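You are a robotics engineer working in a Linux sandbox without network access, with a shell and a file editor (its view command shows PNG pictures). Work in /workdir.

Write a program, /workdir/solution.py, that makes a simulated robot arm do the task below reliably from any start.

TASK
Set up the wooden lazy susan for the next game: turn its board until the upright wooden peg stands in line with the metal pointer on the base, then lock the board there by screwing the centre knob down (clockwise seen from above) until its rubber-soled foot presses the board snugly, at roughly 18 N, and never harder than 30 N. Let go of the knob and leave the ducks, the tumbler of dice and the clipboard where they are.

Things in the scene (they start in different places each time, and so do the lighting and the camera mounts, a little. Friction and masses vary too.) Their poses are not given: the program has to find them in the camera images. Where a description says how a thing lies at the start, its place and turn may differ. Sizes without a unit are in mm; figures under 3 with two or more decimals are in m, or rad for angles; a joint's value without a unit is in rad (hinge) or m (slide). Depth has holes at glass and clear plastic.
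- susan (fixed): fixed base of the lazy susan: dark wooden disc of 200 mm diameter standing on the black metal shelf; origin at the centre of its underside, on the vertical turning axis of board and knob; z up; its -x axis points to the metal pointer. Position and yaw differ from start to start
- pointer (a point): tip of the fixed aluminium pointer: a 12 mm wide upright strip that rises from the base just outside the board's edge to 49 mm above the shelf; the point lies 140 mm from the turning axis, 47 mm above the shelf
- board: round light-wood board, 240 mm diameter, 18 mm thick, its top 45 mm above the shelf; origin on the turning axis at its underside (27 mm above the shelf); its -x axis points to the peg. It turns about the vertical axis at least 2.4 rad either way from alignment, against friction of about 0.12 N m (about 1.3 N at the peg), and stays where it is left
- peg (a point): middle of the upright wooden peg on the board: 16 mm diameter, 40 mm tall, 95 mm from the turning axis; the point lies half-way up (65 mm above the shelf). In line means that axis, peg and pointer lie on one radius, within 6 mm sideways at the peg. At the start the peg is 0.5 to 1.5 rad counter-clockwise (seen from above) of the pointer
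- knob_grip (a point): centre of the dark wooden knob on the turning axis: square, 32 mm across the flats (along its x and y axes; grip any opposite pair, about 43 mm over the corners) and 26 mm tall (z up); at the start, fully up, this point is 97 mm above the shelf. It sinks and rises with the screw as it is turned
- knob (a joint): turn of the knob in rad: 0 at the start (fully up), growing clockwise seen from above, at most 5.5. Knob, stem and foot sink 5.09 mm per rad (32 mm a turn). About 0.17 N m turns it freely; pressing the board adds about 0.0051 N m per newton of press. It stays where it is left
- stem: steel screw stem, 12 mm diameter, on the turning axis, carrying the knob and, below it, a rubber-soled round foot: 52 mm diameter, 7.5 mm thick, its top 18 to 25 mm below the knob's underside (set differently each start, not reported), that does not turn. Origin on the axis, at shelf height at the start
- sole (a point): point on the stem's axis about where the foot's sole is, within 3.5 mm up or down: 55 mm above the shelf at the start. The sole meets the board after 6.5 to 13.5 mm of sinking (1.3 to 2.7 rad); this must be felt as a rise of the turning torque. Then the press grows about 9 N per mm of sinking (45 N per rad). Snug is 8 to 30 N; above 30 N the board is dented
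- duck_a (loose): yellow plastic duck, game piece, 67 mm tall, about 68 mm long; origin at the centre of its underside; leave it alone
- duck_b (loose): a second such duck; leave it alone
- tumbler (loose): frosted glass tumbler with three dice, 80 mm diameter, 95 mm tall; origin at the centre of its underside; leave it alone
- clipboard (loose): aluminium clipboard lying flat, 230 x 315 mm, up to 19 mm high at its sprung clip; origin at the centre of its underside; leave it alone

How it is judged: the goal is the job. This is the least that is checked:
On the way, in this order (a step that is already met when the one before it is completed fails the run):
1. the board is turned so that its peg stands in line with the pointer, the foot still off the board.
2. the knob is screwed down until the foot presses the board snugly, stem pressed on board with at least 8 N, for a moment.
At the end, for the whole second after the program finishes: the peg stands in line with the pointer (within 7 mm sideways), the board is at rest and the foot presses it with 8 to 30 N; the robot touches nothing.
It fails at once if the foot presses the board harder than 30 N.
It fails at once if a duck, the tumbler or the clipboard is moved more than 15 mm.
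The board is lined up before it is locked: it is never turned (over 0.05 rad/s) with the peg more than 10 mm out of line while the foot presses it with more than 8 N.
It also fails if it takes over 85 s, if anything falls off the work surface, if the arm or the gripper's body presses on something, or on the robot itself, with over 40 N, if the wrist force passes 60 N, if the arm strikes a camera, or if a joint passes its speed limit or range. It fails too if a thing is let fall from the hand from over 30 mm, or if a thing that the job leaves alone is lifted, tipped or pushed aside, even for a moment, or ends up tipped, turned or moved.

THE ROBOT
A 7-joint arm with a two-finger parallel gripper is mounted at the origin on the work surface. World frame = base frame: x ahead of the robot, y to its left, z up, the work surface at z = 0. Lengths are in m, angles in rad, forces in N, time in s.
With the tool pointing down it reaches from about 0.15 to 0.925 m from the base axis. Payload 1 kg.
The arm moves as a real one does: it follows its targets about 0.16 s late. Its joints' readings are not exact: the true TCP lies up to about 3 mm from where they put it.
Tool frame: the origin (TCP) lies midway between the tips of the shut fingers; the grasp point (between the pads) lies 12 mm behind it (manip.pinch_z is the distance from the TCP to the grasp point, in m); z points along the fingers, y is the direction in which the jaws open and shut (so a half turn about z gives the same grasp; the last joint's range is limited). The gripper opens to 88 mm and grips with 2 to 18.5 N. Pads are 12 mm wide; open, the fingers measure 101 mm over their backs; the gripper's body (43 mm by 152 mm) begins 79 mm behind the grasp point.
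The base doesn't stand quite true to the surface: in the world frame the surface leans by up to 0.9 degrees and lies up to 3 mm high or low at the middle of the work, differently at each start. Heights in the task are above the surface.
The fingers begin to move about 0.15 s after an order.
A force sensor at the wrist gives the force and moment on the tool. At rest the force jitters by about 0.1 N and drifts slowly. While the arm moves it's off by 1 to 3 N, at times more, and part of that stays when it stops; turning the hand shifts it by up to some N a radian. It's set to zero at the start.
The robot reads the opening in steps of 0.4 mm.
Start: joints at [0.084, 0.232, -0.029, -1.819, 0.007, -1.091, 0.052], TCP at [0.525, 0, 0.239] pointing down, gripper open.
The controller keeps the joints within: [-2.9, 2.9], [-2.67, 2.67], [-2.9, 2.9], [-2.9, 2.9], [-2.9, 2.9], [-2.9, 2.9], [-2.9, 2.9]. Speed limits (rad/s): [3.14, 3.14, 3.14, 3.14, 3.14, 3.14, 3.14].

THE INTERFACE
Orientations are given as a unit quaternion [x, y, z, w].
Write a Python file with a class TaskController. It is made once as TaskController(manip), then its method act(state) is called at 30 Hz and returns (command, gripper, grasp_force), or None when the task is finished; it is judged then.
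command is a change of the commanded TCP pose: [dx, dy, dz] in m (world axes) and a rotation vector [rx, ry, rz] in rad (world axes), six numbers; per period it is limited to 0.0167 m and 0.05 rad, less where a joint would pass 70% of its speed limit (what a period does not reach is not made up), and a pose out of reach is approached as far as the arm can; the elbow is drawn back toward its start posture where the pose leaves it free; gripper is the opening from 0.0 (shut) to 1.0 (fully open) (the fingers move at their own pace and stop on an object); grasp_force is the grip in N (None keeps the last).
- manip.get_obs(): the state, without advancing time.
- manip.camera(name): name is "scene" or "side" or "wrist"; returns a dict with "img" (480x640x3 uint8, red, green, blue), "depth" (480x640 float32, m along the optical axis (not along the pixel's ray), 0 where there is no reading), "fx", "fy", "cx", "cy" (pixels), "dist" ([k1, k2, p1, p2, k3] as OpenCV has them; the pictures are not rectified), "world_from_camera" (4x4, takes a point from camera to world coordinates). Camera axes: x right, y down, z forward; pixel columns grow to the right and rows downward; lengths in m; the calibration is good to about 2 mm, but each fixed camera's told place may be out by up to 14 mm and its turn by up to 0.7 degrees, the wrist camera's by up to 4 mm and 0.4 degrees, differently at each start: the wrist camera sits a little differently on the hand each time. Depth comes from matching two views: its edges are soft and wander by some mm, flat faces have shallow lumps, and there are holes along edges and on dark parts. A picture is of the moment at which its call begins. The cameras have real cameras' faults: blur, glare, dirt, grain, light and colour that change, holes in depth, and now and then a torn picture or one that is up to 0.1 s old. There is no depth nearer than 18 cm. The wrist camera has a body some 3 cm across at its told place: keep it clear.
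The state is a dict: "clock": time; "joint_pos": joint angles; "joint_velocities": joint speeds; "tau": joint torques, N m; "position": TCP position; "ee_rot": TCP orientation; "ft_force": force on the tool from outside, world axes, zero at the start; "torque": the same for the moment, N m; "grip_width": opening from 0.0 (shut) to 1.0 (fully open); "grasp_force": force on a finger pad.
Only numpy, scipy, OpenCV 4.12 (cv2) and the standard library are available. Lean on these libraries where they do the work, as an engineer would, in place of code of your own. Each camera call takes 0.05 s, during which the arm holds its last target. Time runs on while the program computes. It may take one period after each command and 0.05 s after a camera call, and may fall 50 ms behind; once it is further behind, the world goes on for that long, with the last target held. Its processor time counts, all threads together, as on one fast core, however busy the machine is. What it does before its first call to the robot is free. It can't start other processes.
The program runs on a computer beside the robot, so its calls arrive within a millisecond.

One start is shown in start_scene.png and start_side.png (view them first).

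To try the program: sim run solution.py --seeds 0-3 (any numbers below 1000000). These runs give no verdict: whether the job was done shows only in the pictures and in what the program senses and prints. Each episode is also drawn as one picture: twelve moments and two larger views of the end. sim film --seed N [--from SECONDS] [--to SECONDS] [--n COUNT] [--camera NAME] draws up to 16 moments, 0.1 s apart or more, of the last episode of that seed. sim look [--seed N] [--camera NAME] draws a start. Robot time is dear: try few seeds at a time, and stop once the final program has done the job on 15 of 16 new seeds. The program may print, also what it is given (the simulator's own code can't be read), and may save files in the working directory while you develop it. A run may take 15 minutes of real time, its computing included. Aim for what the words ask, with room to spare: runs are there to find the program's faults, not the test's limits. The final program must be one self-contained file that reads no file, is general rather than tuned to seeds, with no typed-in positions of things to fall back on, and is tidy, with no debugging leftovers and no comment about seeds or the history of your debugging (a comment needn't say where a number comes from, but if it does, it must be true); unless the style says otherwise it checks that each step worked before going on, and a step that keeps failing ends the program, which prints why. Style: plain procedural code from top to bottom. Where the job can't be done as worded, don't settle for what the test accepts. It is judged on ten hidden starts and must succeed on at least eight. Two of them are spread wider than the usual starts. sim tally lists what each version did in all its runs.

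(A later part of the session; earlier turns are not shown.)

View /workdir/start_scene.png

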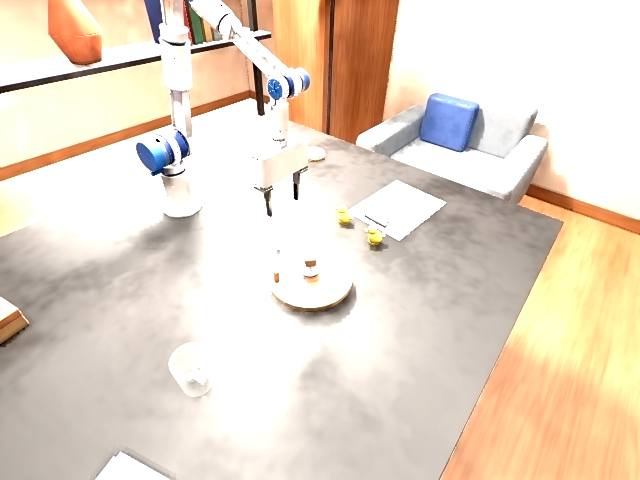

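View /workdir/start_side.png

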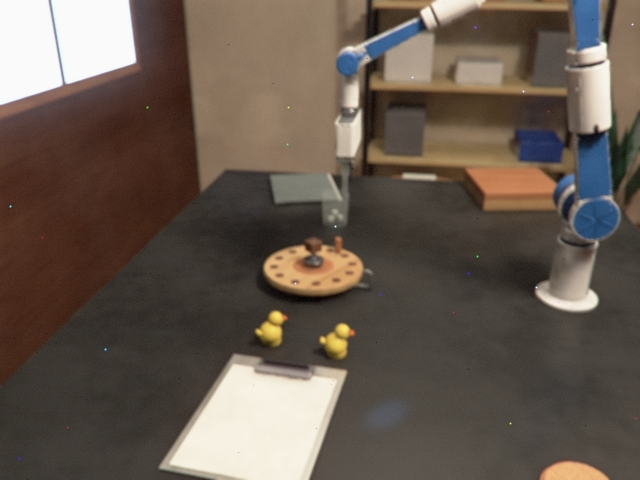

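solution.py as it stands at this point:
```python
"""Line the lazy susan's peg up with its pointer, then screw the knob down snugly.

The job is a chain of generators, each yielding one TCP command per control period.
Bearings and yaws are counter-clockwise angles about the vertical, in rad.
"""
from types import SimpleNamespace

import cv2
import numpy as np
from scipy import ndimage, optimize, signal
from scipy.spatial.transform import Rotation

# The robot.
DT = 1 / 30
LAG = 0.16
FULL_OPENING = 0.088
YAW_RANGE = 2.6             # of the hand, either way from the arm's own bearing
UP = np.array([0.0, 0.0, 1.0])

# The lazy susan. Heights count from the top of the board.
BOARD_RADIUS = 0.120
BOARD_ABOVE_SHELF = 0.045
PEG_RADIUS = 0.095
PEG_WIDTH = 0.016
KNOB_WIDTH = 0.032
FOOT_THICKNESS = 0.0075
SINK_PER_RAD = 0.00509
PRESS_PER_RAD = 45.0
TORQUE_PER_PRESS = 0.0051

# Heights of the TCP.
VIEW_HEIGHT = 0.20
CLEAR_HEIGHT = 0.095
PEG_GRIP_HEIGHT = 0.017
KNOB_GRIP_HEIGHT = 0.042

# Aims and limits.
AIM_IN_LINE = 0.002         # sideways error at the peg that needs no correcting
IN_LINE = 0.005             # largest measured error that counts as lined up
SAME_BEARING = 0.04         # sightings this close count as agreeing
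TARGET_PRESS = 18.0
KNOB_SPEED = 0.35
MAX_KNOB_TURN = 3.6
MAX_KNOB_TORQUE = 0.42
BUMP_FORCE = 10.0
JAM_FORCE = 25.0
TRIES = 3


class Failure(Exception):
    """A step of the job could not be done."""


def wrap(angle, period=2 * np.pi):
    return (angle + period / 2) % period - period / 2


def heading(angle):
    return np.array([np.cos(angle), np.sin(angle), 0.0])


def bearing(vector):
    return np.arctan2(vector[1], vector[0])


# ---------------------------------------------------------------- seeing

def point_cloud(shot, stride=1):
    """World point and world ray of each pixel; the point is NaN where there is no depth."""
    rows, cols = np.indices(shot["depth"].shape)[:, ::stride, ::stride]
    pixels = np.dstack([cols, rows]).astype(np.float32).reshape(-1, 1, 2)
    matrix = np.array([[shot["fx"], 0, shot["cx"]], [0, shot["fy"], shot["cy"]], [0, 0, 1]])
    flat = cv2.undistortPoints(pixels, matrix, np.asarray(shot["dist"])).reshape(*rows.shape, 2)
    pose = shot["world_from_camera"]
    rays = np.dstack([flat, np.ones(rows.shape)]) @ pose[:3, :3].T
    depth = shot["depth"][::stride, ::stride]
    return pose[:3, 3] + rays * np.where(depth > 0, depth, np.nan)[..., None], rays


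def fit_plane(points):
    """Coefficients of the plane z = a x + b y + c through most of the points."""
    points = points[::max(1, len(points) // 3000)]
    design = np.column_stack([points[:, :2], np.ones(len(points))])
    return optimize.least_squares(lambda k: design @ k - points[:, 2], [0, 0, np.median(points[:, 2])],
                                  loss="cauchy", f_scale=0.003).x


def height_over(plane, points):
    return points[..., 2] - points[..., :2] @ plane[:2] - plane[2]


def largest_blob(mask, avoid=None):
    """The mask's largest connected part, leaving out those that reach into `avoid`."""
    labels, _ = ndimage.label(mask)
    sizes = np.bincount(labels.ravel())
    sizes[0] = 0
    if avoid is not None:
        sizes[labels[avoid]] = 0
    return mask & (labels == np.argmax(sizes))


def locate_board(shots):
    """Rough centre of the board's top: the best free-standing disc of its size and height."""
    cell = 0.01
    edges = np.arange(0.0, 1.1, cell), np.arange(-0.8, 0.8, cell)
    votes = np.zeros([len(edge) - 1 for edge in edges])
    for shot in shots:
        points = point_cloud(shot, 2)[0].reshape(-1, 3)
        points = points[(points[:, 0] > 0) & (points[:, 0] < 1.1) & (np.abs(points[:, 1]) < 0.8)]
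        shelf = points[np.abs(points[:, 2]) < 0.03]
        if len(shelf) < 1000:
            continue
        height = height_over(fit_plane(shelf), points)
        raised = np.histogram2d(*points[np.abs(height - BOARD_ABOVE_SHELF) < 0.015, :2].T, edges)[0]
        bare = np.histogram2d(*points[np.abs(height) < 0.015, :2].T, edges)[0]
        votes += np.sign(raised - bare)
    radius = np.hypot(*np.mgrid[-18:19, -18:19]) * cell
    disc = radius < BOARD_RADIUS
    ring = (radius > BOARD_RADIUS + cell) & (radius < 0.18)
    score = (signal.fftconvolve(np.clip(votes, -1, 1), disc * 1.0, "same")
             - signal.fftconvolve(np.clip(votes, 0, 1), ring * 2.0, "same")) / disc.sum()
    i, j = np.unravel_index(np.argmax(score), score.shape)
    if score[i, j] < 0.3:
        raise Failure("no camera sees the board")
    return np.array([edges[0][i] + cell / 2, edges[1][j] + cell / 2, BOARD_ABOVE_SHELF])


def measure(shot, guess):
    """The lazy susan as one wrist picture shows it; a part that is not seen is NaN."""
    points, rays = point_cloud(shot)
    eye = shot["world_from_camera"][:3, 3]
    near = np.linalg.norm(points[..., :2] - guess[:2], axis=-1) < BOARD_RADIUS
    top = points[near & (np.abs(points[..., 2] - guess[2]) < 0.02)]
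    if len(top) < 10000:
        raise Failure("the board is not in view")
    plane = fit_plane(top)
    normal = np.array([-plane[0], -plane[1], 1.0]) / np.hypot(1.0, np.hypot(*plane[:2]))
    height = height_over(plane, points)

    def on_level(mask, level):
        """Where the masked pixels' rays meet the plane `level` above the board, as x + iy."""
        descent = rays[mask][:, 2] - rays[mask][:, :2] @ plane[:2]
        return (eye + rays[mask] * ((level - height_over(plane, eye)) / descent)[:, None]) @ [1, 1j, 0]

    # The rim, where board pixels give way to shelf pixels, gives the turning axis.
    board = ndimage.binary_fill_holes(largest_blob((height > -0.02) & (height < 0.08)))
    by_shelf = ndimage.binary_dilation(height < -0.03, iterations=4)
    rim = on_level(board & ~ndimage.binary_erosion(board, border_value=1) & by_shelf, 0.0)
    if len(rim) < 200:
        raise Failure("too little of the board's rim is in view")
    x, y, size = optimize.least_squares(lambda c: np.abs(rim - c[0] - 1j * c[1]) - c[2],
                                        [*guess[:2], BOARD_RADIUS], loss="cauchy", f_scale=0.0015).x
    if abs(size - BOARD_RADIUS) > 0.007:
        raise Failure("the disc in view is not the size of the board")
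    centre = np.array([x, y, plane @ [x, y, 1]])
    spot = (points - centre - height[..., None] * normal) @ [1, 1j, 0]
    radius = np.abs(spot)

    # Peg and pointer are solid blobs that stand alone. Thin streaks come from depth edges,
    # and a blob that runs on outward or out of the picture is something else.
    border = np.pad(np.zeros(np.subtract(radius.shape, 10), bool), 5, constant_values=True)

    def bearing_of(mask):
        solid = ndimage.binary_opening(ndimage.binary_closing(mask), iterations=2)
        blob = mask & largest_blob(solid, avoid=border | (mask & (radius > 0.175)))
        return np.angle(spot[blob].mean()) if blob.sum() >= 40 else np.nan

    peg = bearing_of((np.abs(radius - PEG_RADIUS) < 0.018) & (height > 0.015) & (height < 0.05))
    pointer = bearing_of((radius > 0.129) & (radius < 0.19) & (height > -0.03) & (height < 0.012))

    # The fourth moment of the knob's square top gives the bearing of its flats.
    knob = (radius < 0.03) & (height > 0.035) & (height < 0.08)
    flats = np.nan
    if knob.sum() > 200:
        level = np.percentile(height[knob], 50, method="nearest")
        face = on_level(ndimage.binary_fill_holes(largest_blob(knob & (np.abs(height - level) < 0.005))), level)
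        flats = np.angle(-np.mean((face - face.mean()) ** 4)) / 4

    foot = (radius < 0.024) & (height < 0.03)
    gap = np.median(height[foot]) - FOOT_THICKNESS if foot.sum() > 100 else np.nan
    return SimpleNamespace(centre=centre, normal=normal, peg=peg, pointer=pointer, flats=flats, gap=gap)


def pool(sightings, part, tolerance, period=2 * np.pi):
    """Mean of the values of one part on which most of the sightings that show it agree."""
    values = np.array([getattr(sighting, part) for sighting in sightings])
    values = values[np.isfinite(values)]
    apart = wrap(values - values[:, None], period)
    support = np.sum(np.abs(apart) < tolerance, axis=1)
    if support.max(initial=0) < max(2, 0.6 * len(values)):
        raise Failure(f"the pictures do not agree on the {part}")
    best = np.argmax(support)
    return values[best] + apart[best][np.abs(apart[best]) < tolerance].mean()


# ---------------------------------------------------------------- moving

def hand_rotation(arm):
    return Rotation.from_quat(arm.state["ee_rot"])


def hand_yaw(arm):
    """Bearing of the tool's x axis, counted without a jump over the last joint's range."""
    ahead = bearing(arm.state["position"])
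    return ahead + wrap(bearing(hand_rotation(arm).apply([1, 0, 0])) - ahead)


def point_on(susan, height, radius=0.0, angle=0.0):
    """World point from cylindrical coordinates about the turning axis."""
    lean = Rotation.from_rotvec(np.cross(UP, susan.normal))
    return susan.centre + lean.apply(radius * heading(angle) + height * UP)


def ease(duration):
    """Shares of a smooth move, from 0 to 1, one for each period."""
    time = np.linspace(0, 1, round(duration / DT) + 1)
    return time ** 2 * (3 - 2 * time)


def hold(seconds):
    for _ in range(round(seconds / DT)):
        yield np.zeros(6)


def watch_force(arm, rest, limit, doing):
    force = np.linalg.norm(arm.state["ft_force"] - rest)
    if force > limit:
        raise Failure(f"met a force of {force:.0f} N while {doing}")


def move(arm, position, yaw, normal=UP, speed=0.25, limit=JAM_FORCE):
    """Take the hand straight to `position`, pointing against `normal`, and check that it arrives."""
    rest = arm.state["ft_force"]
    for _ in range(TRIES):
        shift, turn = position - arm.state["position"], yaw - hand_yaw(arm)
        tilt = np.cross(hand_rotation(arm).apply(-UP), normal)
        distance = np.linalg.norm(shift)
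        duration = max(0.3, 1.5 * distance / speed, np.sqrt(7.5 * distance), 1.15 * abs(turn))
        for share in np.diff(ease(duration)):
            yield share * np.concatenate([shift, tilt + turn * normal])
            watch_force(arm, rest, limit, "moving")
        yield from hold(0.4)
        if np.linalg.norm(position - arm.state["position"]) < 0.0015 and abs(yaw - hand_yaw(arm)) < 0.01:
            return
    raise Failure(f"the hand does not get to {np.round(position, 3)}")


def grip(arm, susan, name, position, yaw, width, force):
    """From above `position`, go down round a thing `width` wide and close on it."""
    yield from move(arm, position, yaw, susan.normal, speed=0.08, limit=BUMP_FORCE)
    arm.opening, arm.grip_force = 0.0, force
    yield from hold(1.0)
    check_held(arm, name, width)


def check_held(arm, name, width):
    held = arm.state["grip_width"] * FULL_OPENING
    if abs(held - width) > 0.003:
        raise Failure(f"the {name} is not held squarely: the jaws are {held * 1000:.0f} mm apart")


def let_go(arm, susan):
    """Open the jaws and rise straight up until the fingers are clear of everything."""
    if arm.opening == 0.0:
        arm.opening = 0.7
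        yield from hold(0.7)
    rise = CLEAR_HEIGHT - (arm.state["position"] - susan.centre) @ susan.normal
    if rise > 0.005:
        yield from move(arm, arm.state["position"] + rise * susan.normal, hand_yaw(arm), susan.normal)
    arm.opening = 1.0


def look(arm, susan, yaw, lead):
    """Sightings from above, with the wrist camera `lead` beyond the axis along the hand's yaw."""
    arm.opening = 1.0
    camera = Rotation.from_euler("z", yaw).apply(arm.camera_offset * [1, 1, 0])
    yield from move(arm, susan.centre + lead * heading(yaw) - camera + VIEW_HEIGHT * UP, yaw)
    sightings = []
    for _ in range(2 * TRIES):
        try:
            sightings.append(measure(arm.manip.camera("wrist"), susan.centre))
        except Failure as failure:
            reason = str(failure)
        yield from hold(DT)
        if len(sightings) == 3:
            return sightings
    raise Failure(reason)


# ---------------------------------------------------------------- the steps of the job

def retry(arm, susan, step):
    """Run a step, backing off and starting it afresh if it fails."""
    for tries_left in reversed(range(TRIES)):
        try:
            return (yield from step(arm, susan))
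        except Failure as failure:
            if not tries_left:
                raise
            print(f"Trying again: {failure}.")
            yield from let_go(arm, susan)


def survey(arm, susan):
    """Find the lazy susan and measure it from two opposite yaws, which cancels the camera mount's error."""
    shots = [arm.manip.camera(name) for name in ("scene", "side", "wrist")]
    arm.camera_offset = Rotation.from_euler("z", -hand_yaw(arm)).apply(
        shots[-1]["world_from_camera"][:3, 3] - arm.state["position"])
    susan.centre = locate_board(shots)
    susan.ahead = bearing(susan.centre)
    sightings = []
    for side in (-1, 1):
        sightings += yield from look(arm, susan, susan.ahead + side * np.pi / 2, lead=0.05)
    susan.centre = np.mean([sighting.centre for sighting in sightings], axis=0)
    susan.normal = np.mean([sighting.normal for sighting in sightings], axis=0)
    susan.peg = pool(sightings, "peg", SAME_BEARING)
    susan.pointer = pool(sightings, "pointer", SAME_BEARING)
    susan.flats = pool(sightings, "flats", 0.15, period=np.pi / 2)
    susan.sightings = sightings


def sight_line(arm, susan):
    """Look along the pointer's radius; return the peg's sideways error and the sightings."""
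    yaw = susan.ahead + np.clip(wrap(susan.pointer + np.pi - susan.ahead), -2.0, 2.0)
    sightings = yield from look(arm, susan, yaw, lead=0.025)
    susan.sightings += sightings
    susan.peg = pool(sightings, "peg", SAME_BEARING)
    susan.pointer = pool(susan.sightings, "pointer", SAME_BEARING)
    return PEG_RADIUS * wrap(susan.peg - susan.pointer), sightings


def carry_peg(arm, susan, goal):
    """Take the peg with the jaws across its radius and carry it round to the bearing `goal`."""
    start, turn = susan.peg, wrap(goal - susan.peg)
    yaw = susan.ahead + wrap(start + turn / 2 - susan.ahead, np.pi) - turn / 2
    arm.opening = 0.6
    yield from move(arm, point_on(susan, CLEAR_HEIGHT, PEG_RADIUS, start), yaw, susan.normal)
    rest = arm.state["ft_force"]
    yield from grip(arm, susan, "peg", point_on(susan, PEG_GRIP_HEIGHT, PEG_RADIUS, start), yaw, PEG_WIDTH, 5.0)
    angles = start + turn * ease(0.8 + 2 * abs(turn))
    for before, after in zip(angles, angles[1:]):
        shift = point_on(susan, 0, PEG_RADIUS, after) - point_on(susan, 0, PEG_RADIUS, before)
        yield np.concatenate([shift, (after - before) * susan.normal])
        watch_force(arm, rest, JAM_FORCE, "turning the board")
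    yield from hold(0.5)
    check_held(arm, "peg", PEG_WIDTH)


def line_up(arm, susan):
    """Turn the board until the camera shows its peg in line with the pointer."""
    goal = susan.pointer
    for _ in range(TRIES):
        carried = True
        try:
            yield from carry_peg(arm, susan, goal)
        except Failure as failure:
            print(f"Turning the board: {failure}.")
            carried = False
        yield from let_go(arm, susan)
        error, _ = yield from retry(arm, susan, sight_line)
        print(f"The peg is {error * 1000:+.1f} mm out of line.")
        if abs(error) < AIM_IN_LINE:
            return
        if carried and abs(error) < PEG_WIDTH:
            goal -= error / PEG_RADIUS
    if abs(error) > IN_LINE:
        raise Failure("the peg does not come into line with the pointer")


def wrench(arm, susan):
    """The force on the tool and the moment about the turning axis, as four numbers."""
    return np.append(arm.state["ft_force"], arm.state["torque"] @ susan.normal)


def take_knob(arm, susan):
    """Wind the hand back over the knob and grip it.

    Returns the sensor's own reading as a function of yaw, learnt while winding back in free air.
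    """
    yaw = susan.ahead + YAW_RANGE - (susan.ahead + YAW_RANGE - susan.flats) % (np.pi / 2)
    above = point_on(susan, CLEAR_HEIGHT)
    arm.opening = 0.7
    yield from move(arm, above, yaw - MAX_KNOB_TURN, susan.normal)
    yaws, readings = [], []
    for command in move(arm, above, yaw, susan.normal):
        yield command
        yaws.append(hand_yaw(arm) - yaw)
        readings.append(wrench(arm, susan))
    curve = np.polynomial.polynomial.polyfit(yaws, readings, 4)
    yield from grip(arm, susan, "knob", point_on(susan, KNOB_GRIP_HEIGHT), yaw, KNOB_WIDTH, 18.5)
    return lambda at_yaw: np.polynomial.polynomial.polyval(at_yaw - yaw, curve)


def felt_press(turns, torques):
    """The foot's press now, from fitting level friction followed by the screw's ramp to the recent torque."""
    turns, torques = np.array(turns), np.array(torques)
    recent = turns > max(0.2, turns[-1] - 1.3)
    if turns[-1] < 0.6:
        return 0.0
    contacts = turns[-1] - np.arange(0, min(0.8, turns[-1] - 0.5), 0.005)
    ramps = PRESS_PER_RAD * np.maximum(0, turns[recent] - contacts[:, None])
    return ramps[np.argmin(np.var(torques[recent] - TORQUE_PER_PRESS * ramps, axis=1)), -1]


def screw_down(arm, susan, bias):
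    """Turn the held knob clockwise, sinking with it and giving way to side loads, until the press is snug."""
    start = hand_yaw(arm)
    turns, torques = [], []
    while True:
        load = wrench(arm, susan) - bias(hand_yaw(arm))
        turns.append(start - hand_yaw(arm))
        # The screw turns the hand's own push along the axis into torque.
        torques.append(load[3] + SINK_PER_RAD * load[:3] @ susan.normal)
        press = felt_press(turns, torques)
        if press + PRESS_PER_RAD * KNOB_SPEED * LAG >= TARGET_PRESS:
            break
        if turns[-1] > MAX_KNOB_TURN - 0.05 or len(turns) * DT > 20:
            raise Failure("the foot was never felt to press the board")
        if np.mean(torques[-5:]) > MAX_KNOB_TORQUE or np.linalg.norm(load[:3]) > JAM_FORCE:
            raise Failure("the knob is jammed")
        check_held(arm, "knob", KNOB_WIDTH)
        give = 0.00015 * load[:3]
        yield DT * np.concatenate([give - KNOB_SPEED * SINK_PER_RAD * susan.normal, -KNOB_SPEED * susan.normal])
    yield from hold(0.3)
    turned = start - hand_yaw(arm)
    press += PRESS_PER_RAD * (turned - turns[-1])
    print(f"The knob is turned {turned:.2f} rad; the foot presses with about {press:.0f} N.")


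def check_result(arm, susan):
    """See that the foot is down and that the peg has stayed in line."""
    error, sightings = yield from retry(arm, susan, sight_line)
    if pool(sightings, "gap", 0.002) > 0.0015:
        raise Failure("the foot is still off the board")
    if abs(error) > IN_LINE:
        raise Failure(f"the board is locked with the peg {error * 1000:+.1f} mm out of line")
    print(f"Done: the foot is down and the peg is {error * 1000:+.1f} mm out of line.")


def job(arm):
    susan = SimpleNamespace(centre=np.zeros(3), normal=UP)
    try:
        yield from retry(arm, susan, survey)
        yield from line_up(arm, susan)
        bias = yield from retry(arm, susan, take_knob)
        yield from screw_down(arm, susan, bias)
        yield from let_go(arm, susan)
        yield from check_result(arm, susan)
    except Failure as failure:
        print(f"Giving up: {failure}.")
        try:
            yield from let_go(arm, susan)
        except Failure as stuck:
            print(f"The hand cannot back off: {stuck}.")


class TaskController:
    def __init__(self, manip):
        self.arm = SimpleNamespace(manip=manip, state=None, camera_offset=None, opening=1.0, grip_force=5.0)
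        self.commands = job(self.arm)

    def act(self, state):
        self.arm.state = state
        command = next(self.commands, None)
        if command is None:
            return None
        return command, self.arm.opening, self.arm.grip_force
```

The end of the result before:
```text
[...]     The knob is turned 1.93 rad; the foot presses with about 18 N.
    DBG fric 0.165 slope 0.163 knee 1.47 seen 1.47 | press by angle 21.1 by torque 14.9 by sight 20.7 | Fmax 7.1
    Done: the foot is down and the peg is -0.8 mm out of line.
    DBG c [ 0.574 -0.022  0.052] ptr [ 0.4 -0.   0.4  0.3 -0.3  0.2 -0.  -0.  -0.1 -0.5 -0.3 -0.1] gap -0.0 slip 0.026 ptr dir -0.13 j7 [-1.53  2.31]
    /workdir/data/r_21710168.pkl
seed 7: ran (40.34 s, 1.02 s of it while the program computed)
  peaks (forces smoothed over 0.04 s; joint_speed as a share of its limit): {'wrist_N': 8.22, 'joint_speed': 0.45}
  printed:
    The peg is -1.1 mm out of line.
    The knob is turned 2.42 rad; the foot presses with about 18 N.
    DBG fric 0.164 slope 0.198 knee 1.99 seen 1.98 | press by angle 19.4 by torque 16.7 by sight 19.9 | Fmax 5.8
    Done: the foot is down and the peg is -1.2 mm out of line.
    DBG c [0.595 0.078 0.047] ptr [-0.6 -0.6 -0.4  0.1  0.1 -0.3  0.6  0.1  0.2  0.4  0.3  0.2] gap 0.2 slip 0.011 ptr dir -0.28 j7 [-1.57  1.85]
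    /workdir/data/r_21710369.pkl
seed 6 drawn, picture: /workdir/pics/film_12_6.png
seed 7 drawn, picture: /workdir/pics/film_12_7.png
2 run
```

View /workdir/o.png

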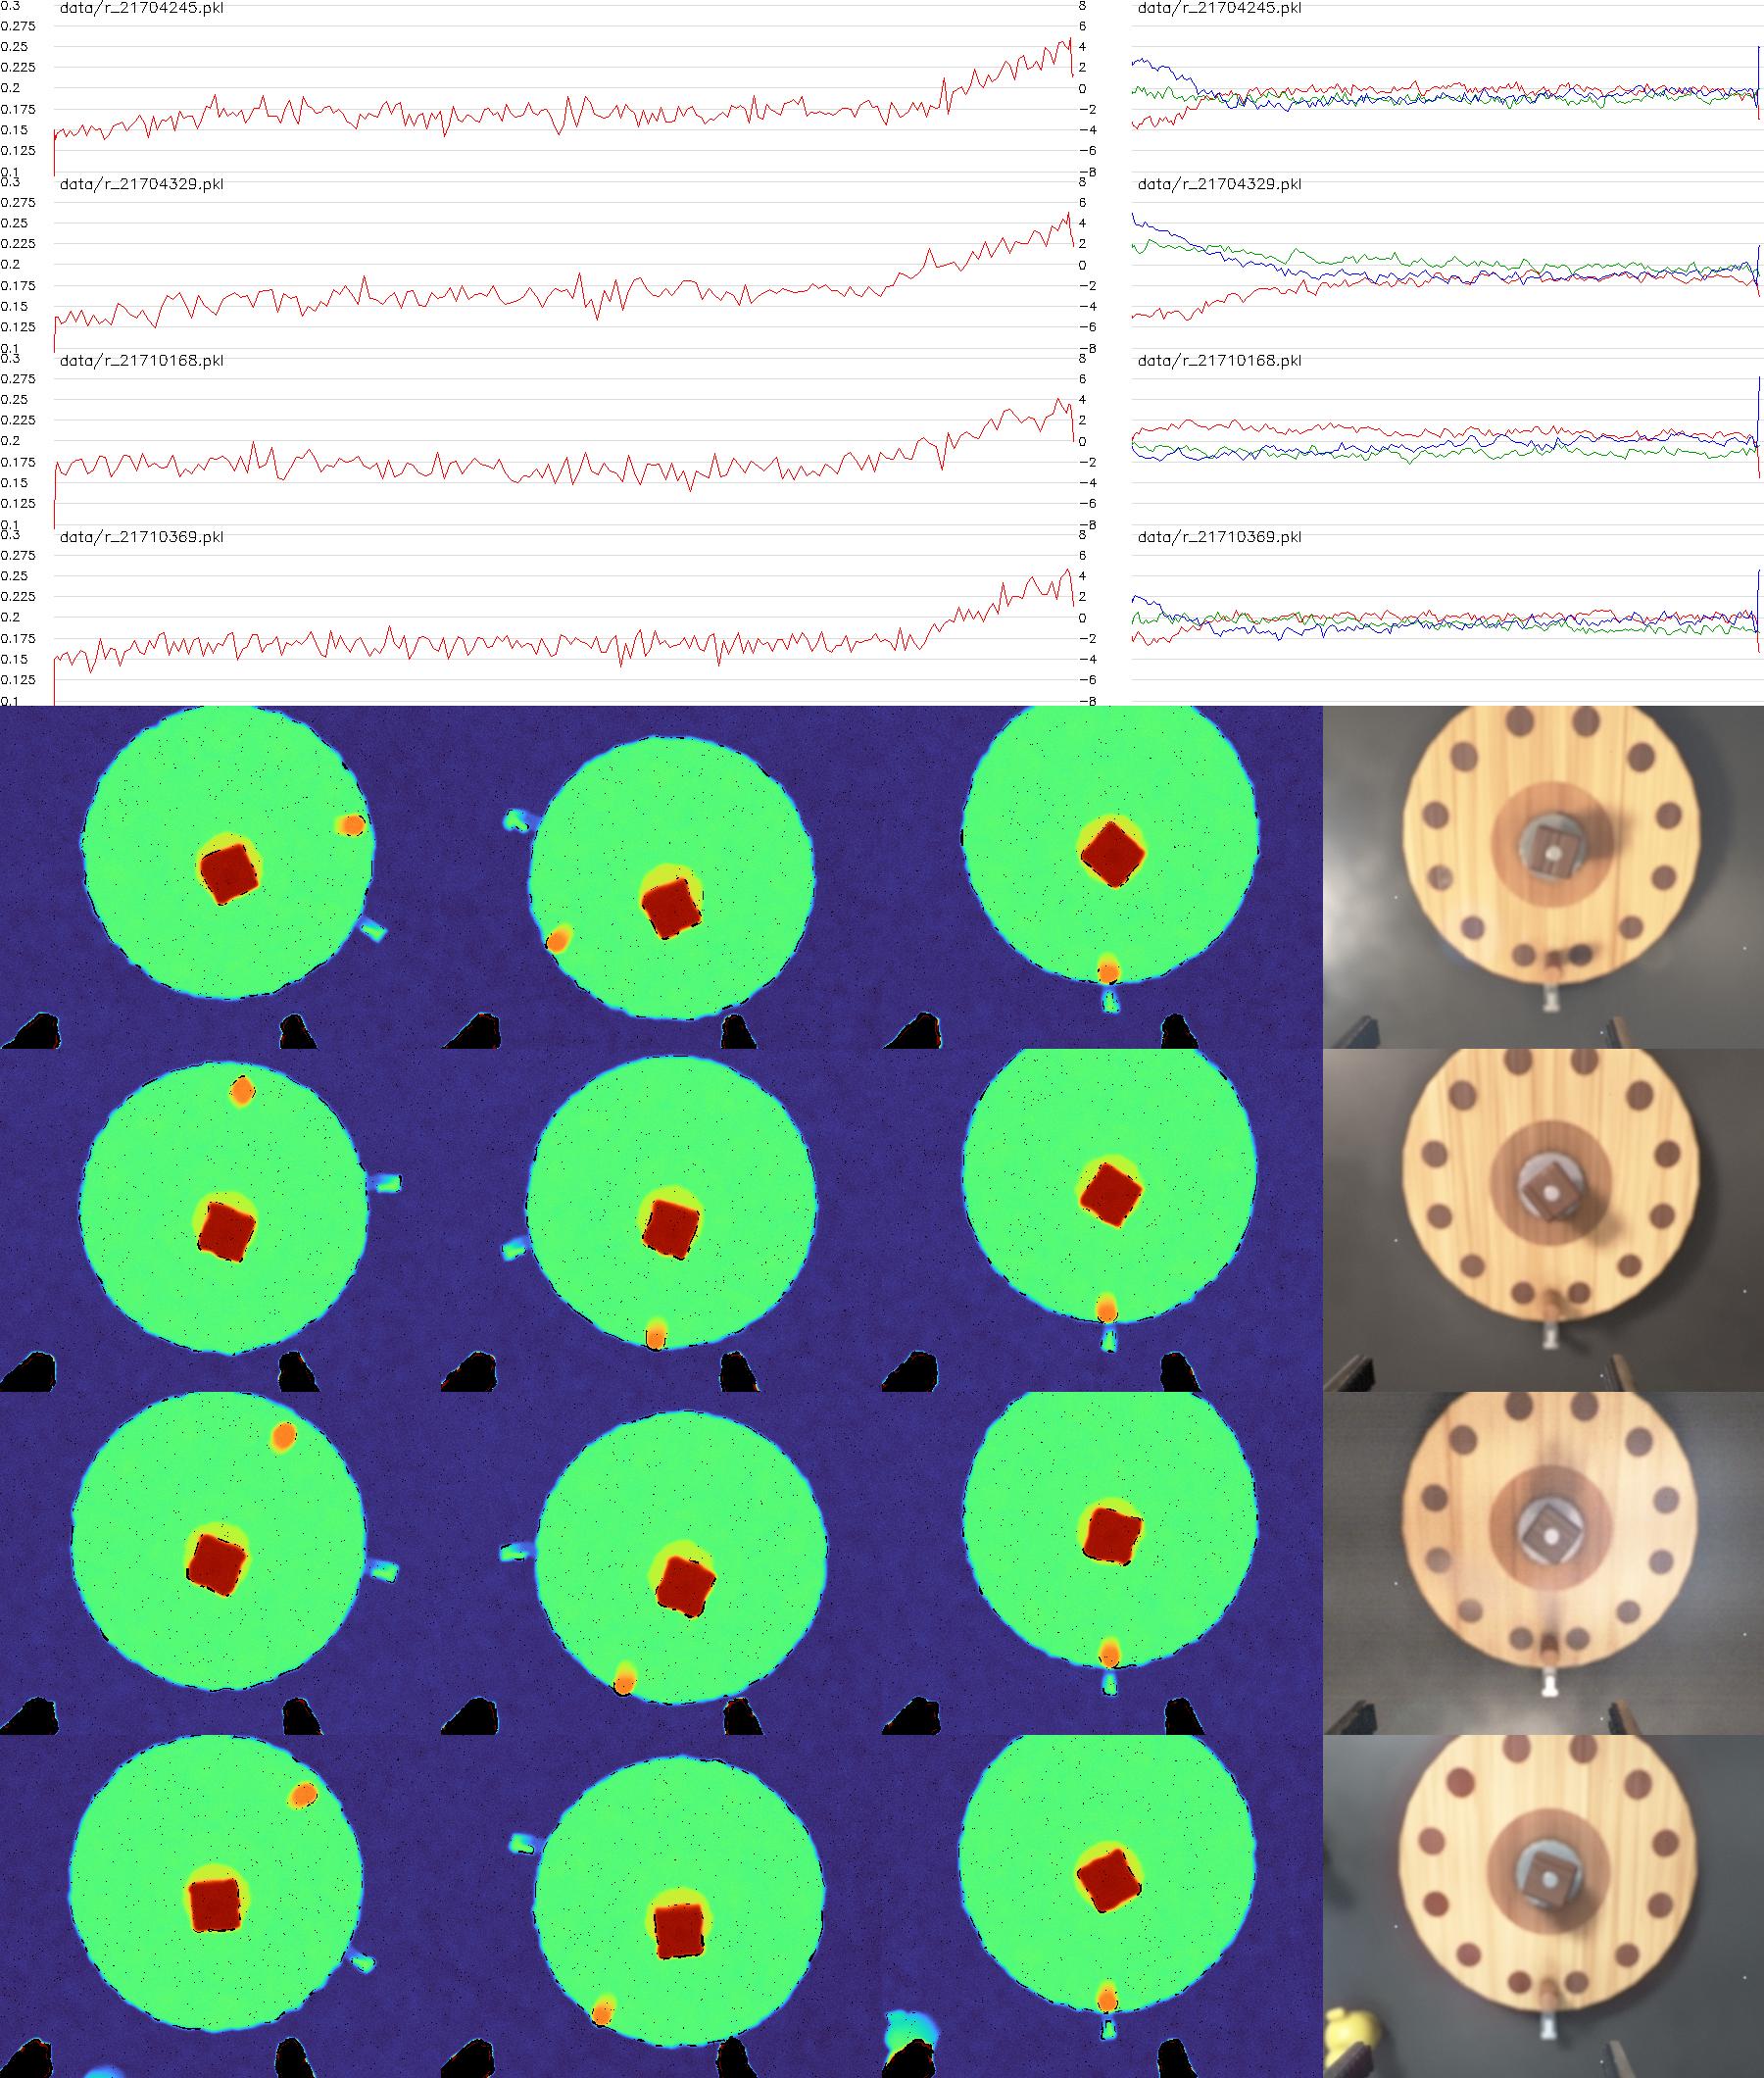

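```bash
cd /workdir; python3 - <<'E'
s=open('solution.py').read()
def rep(a,b):
    global s
    assert s.count(a)==1,a
    s=s.replace(a,b)
rep("    susan.sightings = sightings\n",'    susan.gap = pool(sightings, "gap", SAME_GAP)\n    susan.sightings = sightings\n')
rep('pool(sightings, "gap", 0.002) >','pool(sightings, "gap", SAME_GAP) >')
rep("TARGET_PRESS = 18.0\n","SAME_GAP = 0.002\nTARGET_PRESS = 18.0\nLEAST_PRESS = 10.0\nMOST_PRESS = 26.0\n")
a=s.index("def screw_down"); b=s.index("def check_result")
s=s[:a]+'''def screw_down(arm, susan, bias):
    """Turn the held knob clockwise, sinking with it and giving way to side loads, until the press is snug.

    The torque says when to stop. The gap seen under the foot sets a second, later stop against denting.
    """
    start = hand_yaw(arm)
    run_on = PRESS_PER_RAD * KNOB_SPEED * LAG
    turns, torques = [], []
    while True:
        load = wrench(arm, susan) - bias(hand_yaw(arm))
        turns.append(start - hand_yaw(arm))
        # The screw turns the hand's own push along the axis into torque.
        torques.append(load[3] + SINK_PER_RAD * load[:3] @ susan.normal)
        felt = felt_press(turns, torques) + run_on
        seen = PRESS_PER_RAD * (turns[-1] - susan.gap / SINK_PER_RAD) + run_on
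        if felt >= TARGET_PRESS or seen >= MOST_PRESS or turns[-1] > MAX_KNOB_TURN - 0.05:
            break
        if np.mean(torques[-5:]) > MAX_KNOB_TORQUE or np.linalg.norm(load[:3]) > JAM_FORCE or len(turns) * DT > 20:
            raise Failure("the knob is jammed")
        check_held(arm, "knob", KNOB_WIDTH)
        give = 0.00015 * load[:3]
        yield DT * np.concatenate([give - KNOB_SPEED * SINK_PER_RAD * susan.normal, -KNOB_SPEED * susan.normal])
    yield from hold(0.3)
    print(f"The knob is turned {start - hand_yaw(arm):.2f} rad; "
          f"the press is {felt:.0f} N by the torque and {seen:.0f} N by the gap seen under the foot.")
    if felt < LEAST_PRESS:
        raise Failure("the foot is not felt to press the board")


'''+s[b:]
open('solution.py','w').write(s)
E
sim run solution.py --seeds 100-103; sim run solution.py --seeds 104-107
```

```text
seed 100: ran (39.88 s, 1.17 s of it while the program computed)
  peaks (forces smoothed over 0.04 s; joint_speed as a share of its limit): {'wrist_N': 7.63, 'joint_speed': 0.41}
  printed:
    The peg is -0.9 mm out of line.
    The knob is turned 2.00 rad; the press is 18 N by the torque and 20 N by the gap seen under the foot.
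    Done: the foot is down and the peg is -0.8 mm out of line.
seed 101: ran (50.18 s, 1.48 s of it while the program computed)
  peaks (forces smoothed over 0.04 s; joint_speed as a share of its limit): {'wrist_N': 8.72, 'joint_speed': 0.4}
  printed:
    The peg is -2.0 mm out of line.
    The peg is -1.6 mm out of line.
    The knob is turned 2.05 rad; the press is 18 N by the torque and 21 N by the gap seen under the foot.
    Done: the foot is down and the peg is -1.6 mm out of line.
seed 102: ran (49.95 s, 1.42 s of it while the program computed)
  peaks (forces smoothed over 0.04 s; joint_speed as a share of its limit): {'wrist_N': 10.1, 'joint_speed': 0.41}
  printed:
    The peg is -2.3 mm out of line.
    The peg is -1.7 mm out of line.
    The knob is turned 2.11 rad; the press is 18 N by the torque and 21 N by the gap seen under the foot.
    Done: the foot is down and the peg is -2.0 mm out of line.
seed 103: ran (50.04 s, 1.44 s of it while the program computed)
  peaks (forces smoothed over 0.04 s; joint_speed as a share of its limit): {'wrist_N': 6.73, 'joint_speed': 0.4}
  printed:
    The peg is -2.1 mm out of line.
    The peg is -0.3 mm out of line.
    The knob is turned 2.35 rad; the press is 18 N by the torque and 21 N by the gap seen under the foot.
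    Done: the foot is down and the peg is -0.6 mm out of line.
seed 100 drawn, picture: /workdir/pics/film_16_100.png
seed 101 drawn, picture: /workdir/pics/film_16_101.png
seed 102 drawn, picture: /workdir/pics/film_16_102.png
seed 103 drawn, picture: /workdir/pics/film_16_103.png
4 run
seed 104: ran (40.88 s, 1.2 s of it while the program computed)
  peaks (forces smoothed over 0.04 s; joint_speed as a share of its limit): {'wrist_N': 7.83, 'joint_speed': 0.44}
  printed:
    The peg is -0.7 mm out of line.
    The knob is turned 2.90 rad; the press is 18 N by the torque and 22 N by the gap seen under the foot.
    Done: the foot is down and the peg is -0.9 mm out of line.
seed 105: ran (39.74 s, 1.23 s of it while the program computed)
  peaks (forces smoothed over 0.04 s; joint_speed as a share of its limit): {'wrist_N': 10.22, 'joint_speed': 0.49}
  printed:
    The peg is +0.2 mm out of line.
    The knob is turned 2.16 rad; the press is 18 N by the torque and 22 N by the gap seen under the foot.
    Done: the foot is down and the peg is +0.2 mm out of line.
seed 106: ran (46.01 s, 0.84 s of it while the program computed)
  peaks (forces smoothed over 0.04 s; joint_speed as a share of its limit): {'wrist_N': 8.15, 'joint_speed': 0.43}
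  printed:
    The peg is -2.4 mm out of line.
    The peg is -1.1 mm out of line.
    The knob is turned 1.85 rad; the press is 18 N by the torque and 21 N by the gap seen under the foot.
    Done: the foot is down and the peg is -0.9 mm out of line.
seed 107: ran (43.49 s, 0.88 s of it while the program computed)
  peaks (forces smoothed over 0.04 s; joint_speed as a share of its limit): {'wrist_N': 6.81, 'joint_speed': 0.41}
  printed:
    The peg is -1.4 mm out of line.
    The knob is turned 2.89 rad; the press is 18 N by the torque and 22 N by the gap seen under the foot.
    Done: the foot is down and the peg is -1.5 mm out of line.
seed 104 drawn, picture: /workdir/pics/film_20_104.png
seed 105 drawn, picture: /workdir/pics/film_20_105.png
seed 106 drawn, picture: /workdir/pics/film_20_106.png
seed 107 drawn, picture: /workdir/pics/film_20_107.png
4 run
```

```bash
cd /workdir; sim run solution.py --seeds 108-111; sim run solution.py --seeds 112-115; python3 - <<'E'
import cv2,glob,numpy as np
ims=[cv2.imread(glob.glob('pics/film_*_%d.png'%s)[0]) for s in range(100,116)]
w=[i[675:1050,100:550] for i in ims]
cv2.imwrite('o.png',np.vstack([np.hstack(w[i:i+4]) for i in range(0,16,4)]))
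w=[np.hstack([i[:225,:300],i[450:675,900:]]) for i in ims]
cv2.imwrite('o2.png',np.vstack([np.hstack((w+[w[0]*0]*2)[i:i+3]) for i in range(0,18,3)]))
E
sim tally
```

View /workdir/o.png

View /workdir/o2.png

```text
seed 108: ran (40.07 s, 0.98 s of it while the program computed)
  peaks (forces smoothed over 0.04 s; joint_speed as a share of its limit): {'wrist_N': 7.74, 'joint_speed': 0.41}
  printed:
    The peg is -1.5 mm out of line.
    The knob is turned 2.61 rad; the press is 18 N by the torque and 21 N by the gap seen under the foot.
    Done: the foot is down and the peg is -1.6 mm out of line.
seed 109: ran (43.03 s, 0.57 s of it while the program computed)
  peaks (forces smoothed over 0.04 s; joint_speed as a share of its limit): {'wrist_N': 7.28, 'joint_speed': 0.41}
  printed:
    The peg is -1.4 mm out of line.
    The knob is turned 3.15 rad; the press is 18 N by the torque and 22 N by the gap seen under the foot.
    Done: the foot is down and the peg is -1.1 mm out of line.
seed 110: ran (48.28 s, 0.88 s of it while the program computed)
  peaks (forces smoothed over 0.04 s; joint_speed as a share of its limit): {'wrist_N': 9.15, 'joint_speed': 0.42}
  printed:
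    The peg is -2.1 mm out of line.
    The peg is -0.2 mm out of line.
    The knob is turned 2.38 rad; the press is 18 N by the torque and 24 N by the gap seen under the foot.
    Done: the foot is down and the peg is -0.4 mm out of line.
seed 111: ran (40.62 s, 1.0 s of it while the program computed)
  peaks (forces smoothed over 0.04 s; joint_speed as a share of its limit): {'wrist_N': 6.72, 'joint_speed': 0.41}
  printed:
    The peg is -1.2 mm out of line.
    The knob is turned 2.04 rad; the press is 18 N by the torque and 21 N by the gap seen under the foot.
    Done: the foot is down and the peg is -1.2 mm out of line.
seed 108 drawn, picture: /workdir/pics/film_24_108.png
seed 109 drawn, picture: /workdir/pics/film_24_109.png
seed 110 drawn, picture: /workdir/pics/film_24_110.png
seed 111 drawn, picture: /workdir/pics/film_24_111.png
4 run
seed 112: ran (40.14 s, 1.06 s of it while the program computed)
  peaks (forces smoothed over 0.04 s; joint_speed as a share of its limit): {'wrist_N': 7.23, 'joint_speed': 0.46}
  printed:
    The peg is -1.5 mm out of line.
    The knob is turned 2.75 rad; the press is 18 N by the torque and 22 N by the gap seen under the foot.
    Done: the foot is down and the peg is -1.5 mm out of line.
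seed 113: ran (42.0 s, 0.78 s of it while the program computed)
  peaks (forces smoothed over 0.04 s; joint_speed as a share of its limit): {'wrist_N': 6.95, 'joint_speed': 0.41}
  printed:
    The peg is -2.0 mm out of line.
    The knob is turned 2.76 rad; the press is 18 N by the torque and 23 N by the gap seen under the foot.
    Done: the foot is down and the peg is -2.2 mm out of line.
seed 114: ran (39.45 s, 0.87 s of it while the program computed)
  peaks (forces smoothed over 0.04 s; joint_speed as a share of its limit): {'wrist_N': 9.72, 'joint_speed': 0.42}
  printed:
    The peg is -1.8 mm out of line.
    The knob is turned 1.88 rad; the press is 18 N by the torque and 19 N by the gap seen under the foot.
    Done: the foot is down and the peg is -2.0 mm out of line.
seed 115: ran (40.01 s, 1.09 s of it while the program computed)
  peaks (forces smoothed over 0.04 s; joint_speed as a share of its limit): {'wrist_N': 7.09, 'joint_speed': 0.4}
  printed:
    The peg is -1.8 mm out of line.
    The knob is turned 2.34 rad; the press is 18 N by the torque and 20 N by the gap seen under the foot.
    Done: the foot is down and the peg is -1.8 mm out of line.
seed 112 drawn, picture: /workdir/pics/film_28_112.png
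seed 113 drawn, picture: /workdir/pics/film_28_113.png
seed 114 drawn, picture: /workdir/pics/film_28_114.png
seed 115 drawn, picture: /workdir/pics/film_28_115.png
4 run
version 1, probe0.py: 2 runs, on seeds 0-1; peak wrist force 0 N, highest fall 0 mm, largest shift of a thing to be left alone 0 mm
version 2, v1.py: 2 runs, on seeds 0-1; peak wrist force 10 N, highest fall 0 mm, largest shift of a thing to be left alone 0 mm
version 3, dbg.py: 4 runs, on seeds 2-5; peak wrist force 11 N, highest fall 0 mm, largest shift of a thing to be left alone 0 mm
version 4, dbg.py: 4 runs, on seeds 2-3,6-7; peak wrist force 11 N, highest fall 0 mm, largest shift of a thing to be left alone 0 mm
version 5, solution.py as it stands: 16 runs, on seeds 100-115; peak wrist force 10 N, highest fall 0 mm, largest shift of a thing to be left alone 0 mm
```

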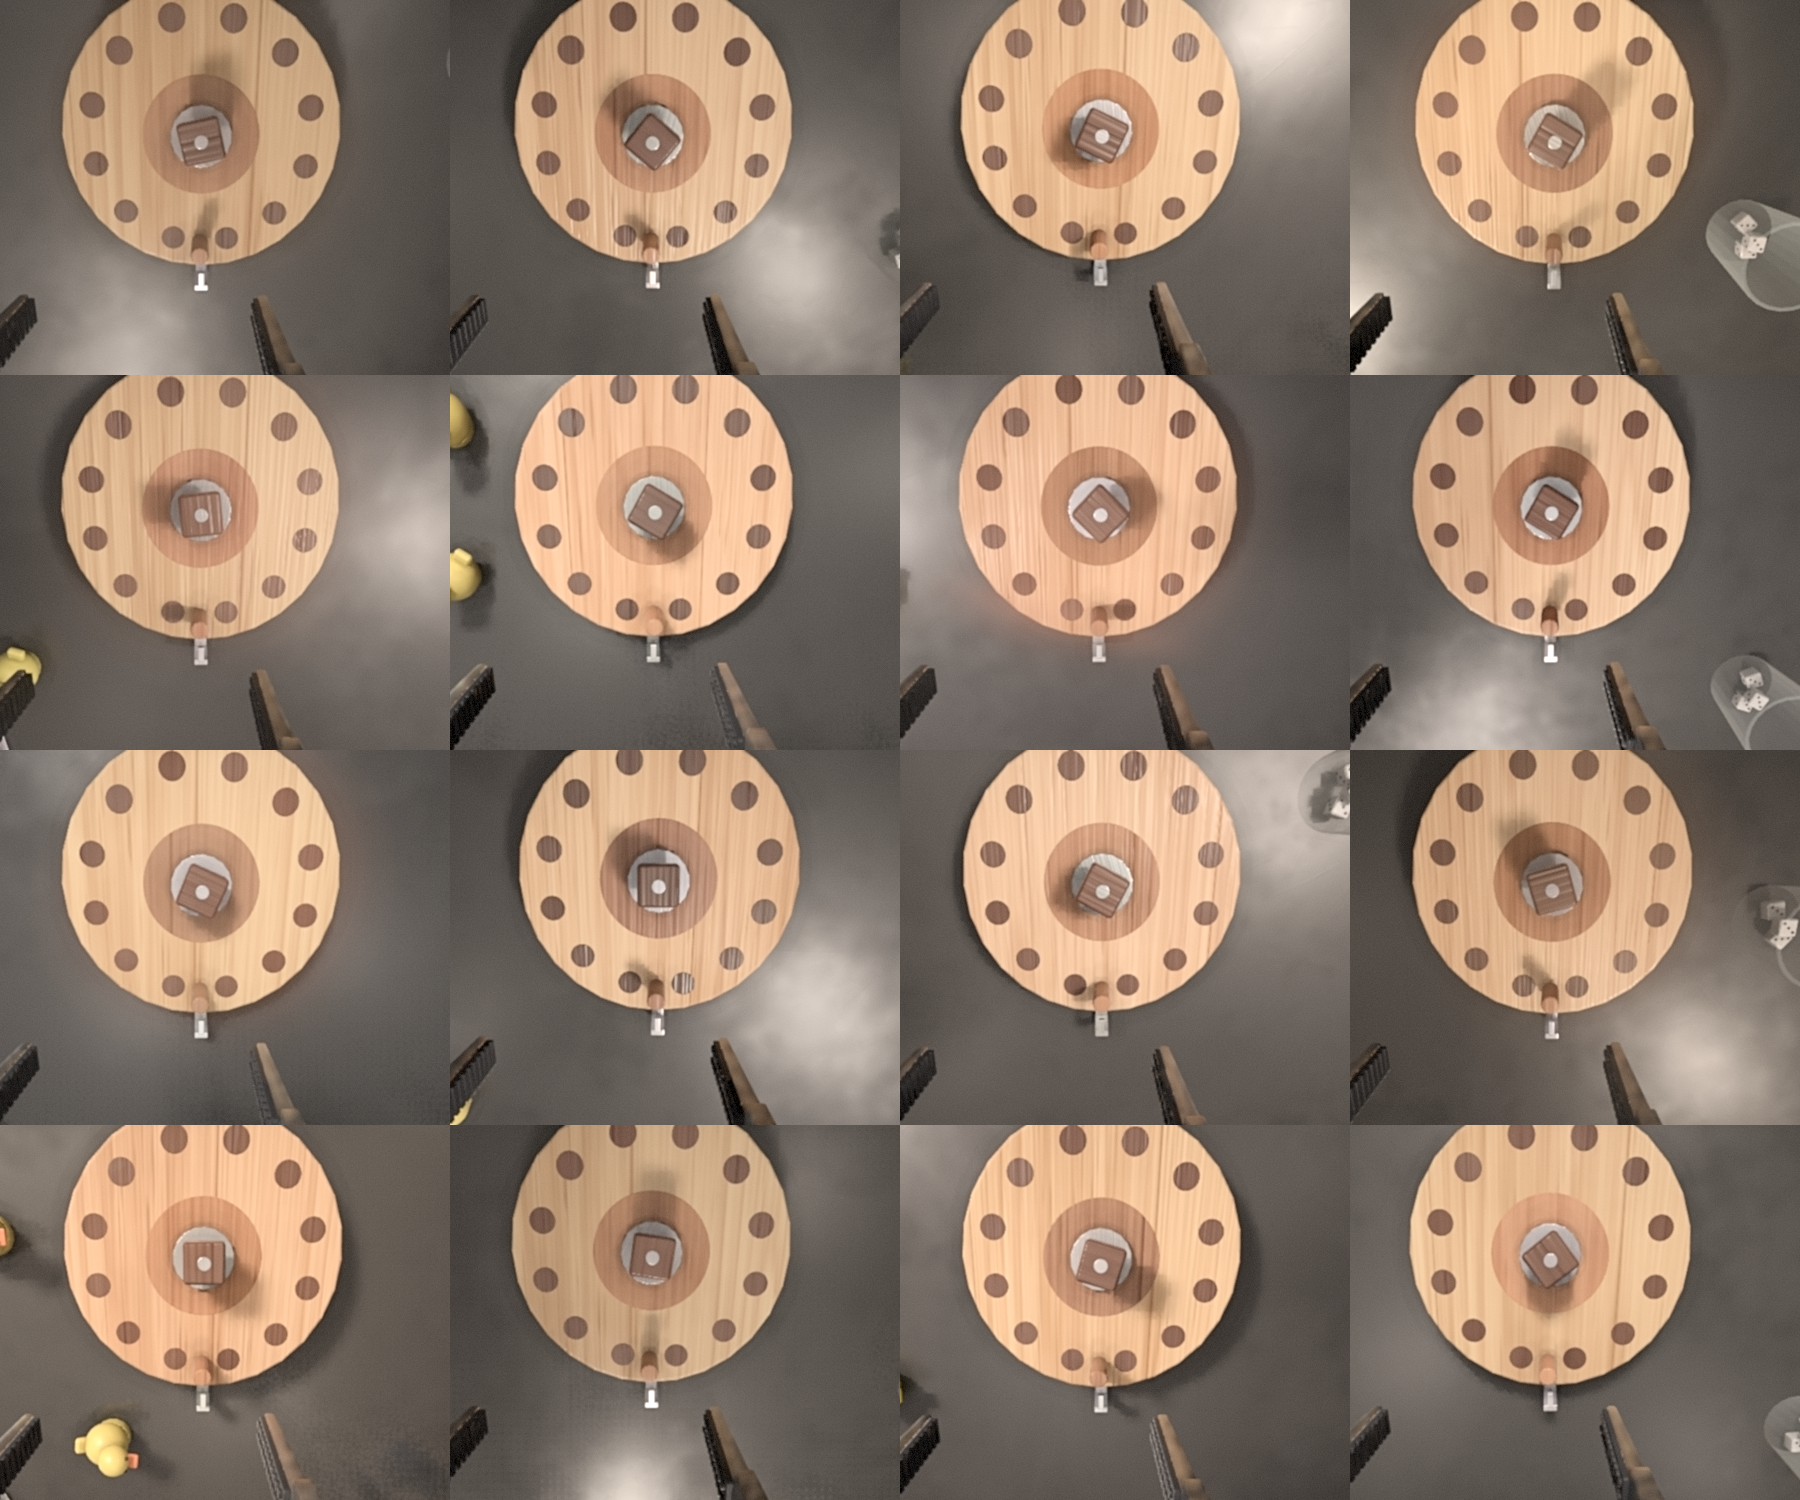

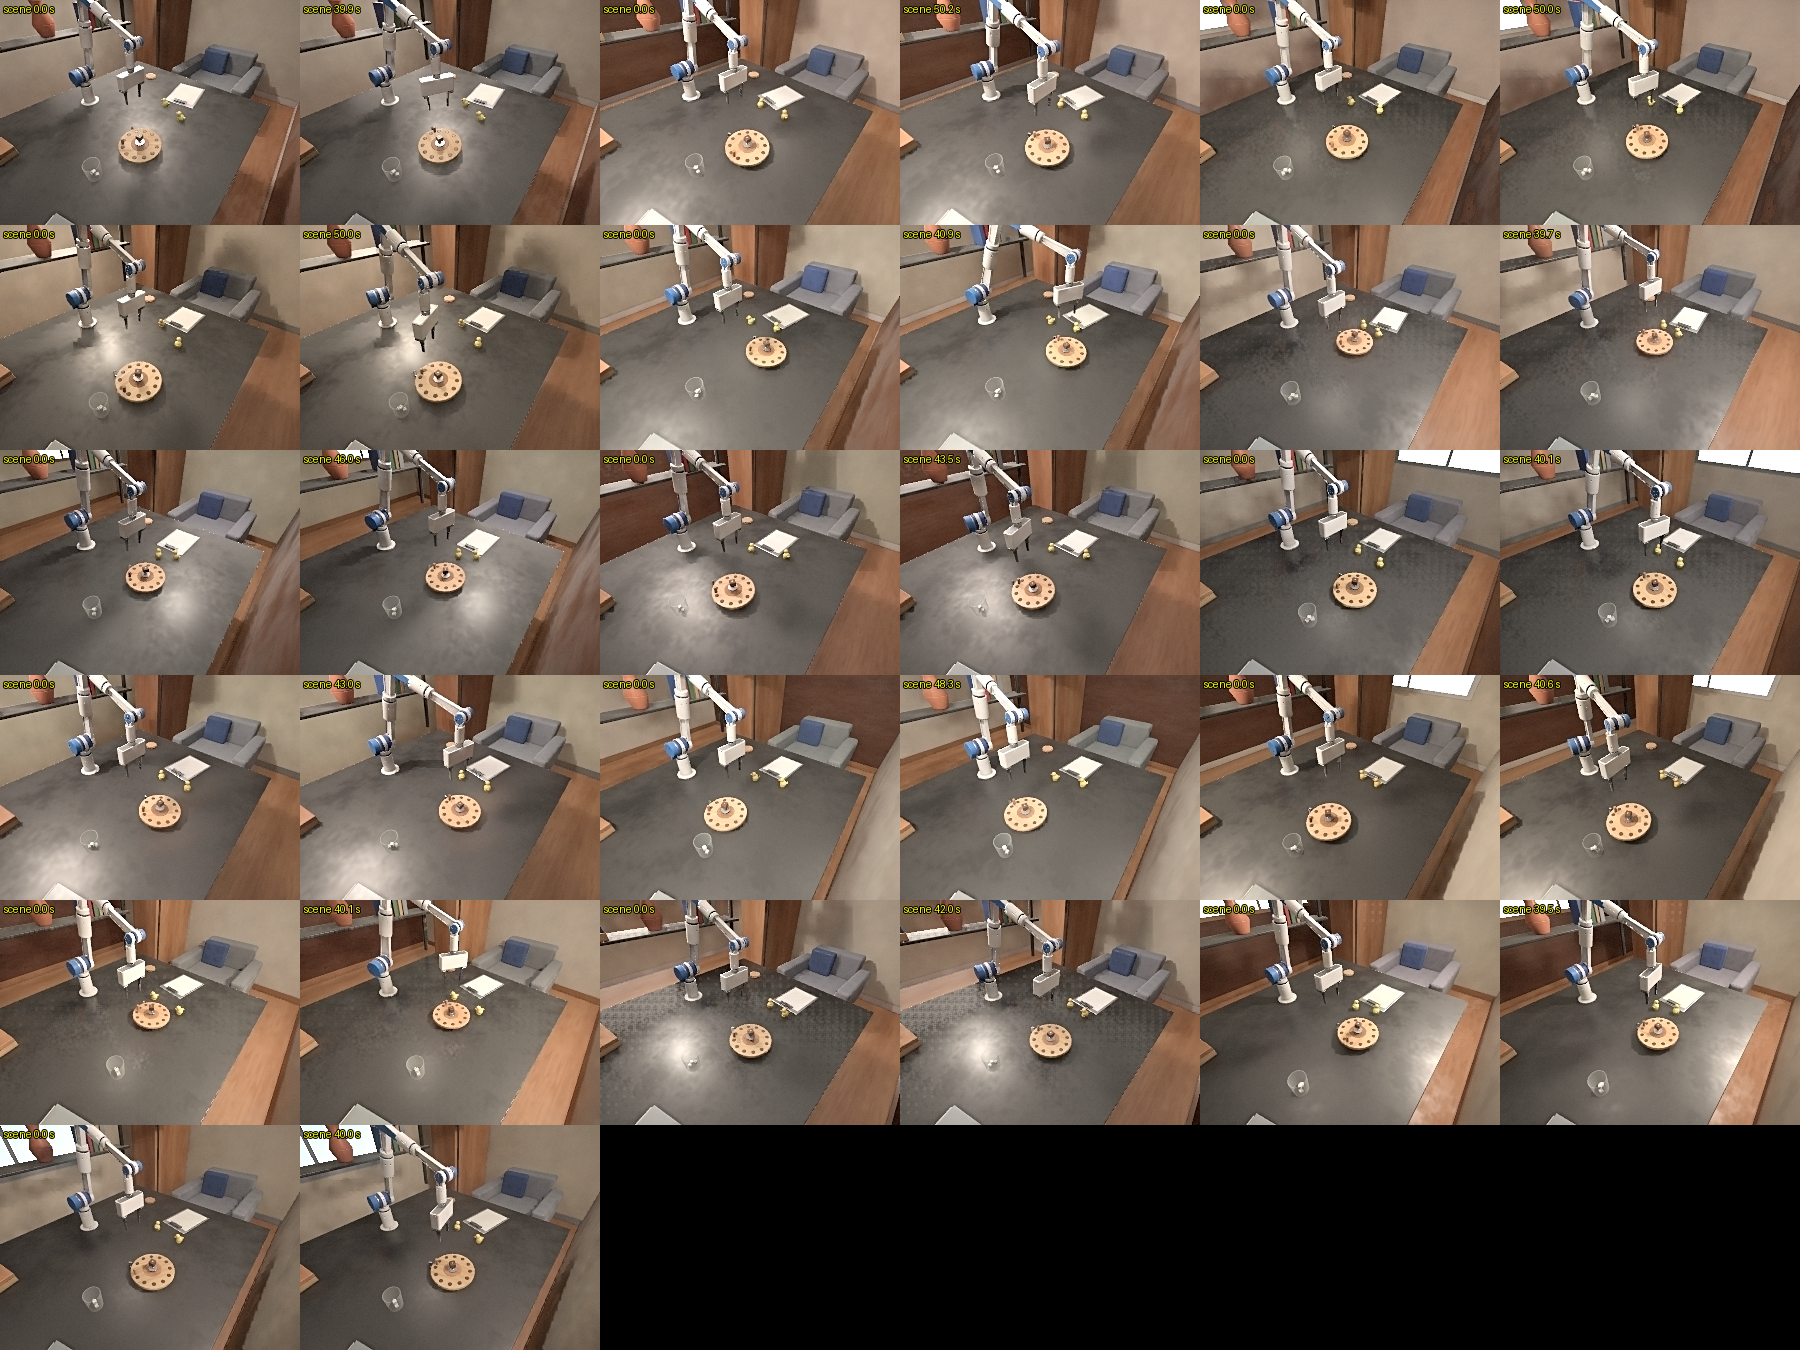

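```bash
cd /workdir; rm -rf data *.pkl a1.py a2.py a3.py dbg.py tail.py see.py v0.py v1.py t0.py plot.py probe0.py o.png o2.png __pycache__; grep -nE "pickle|open\(|DBG|seed" solution.py; wc -l solution.py; ls; sim tally | tail -1
```

```text
475 solution.py
pics
solution.py
start_scene.png
start_side.png
version 5, solution.py as it stands: 16 runs, on seeds 100-115; peak wrist force 10 N, highest fall 0 mm, largest shift of a thing to be left alone 0 mm
```

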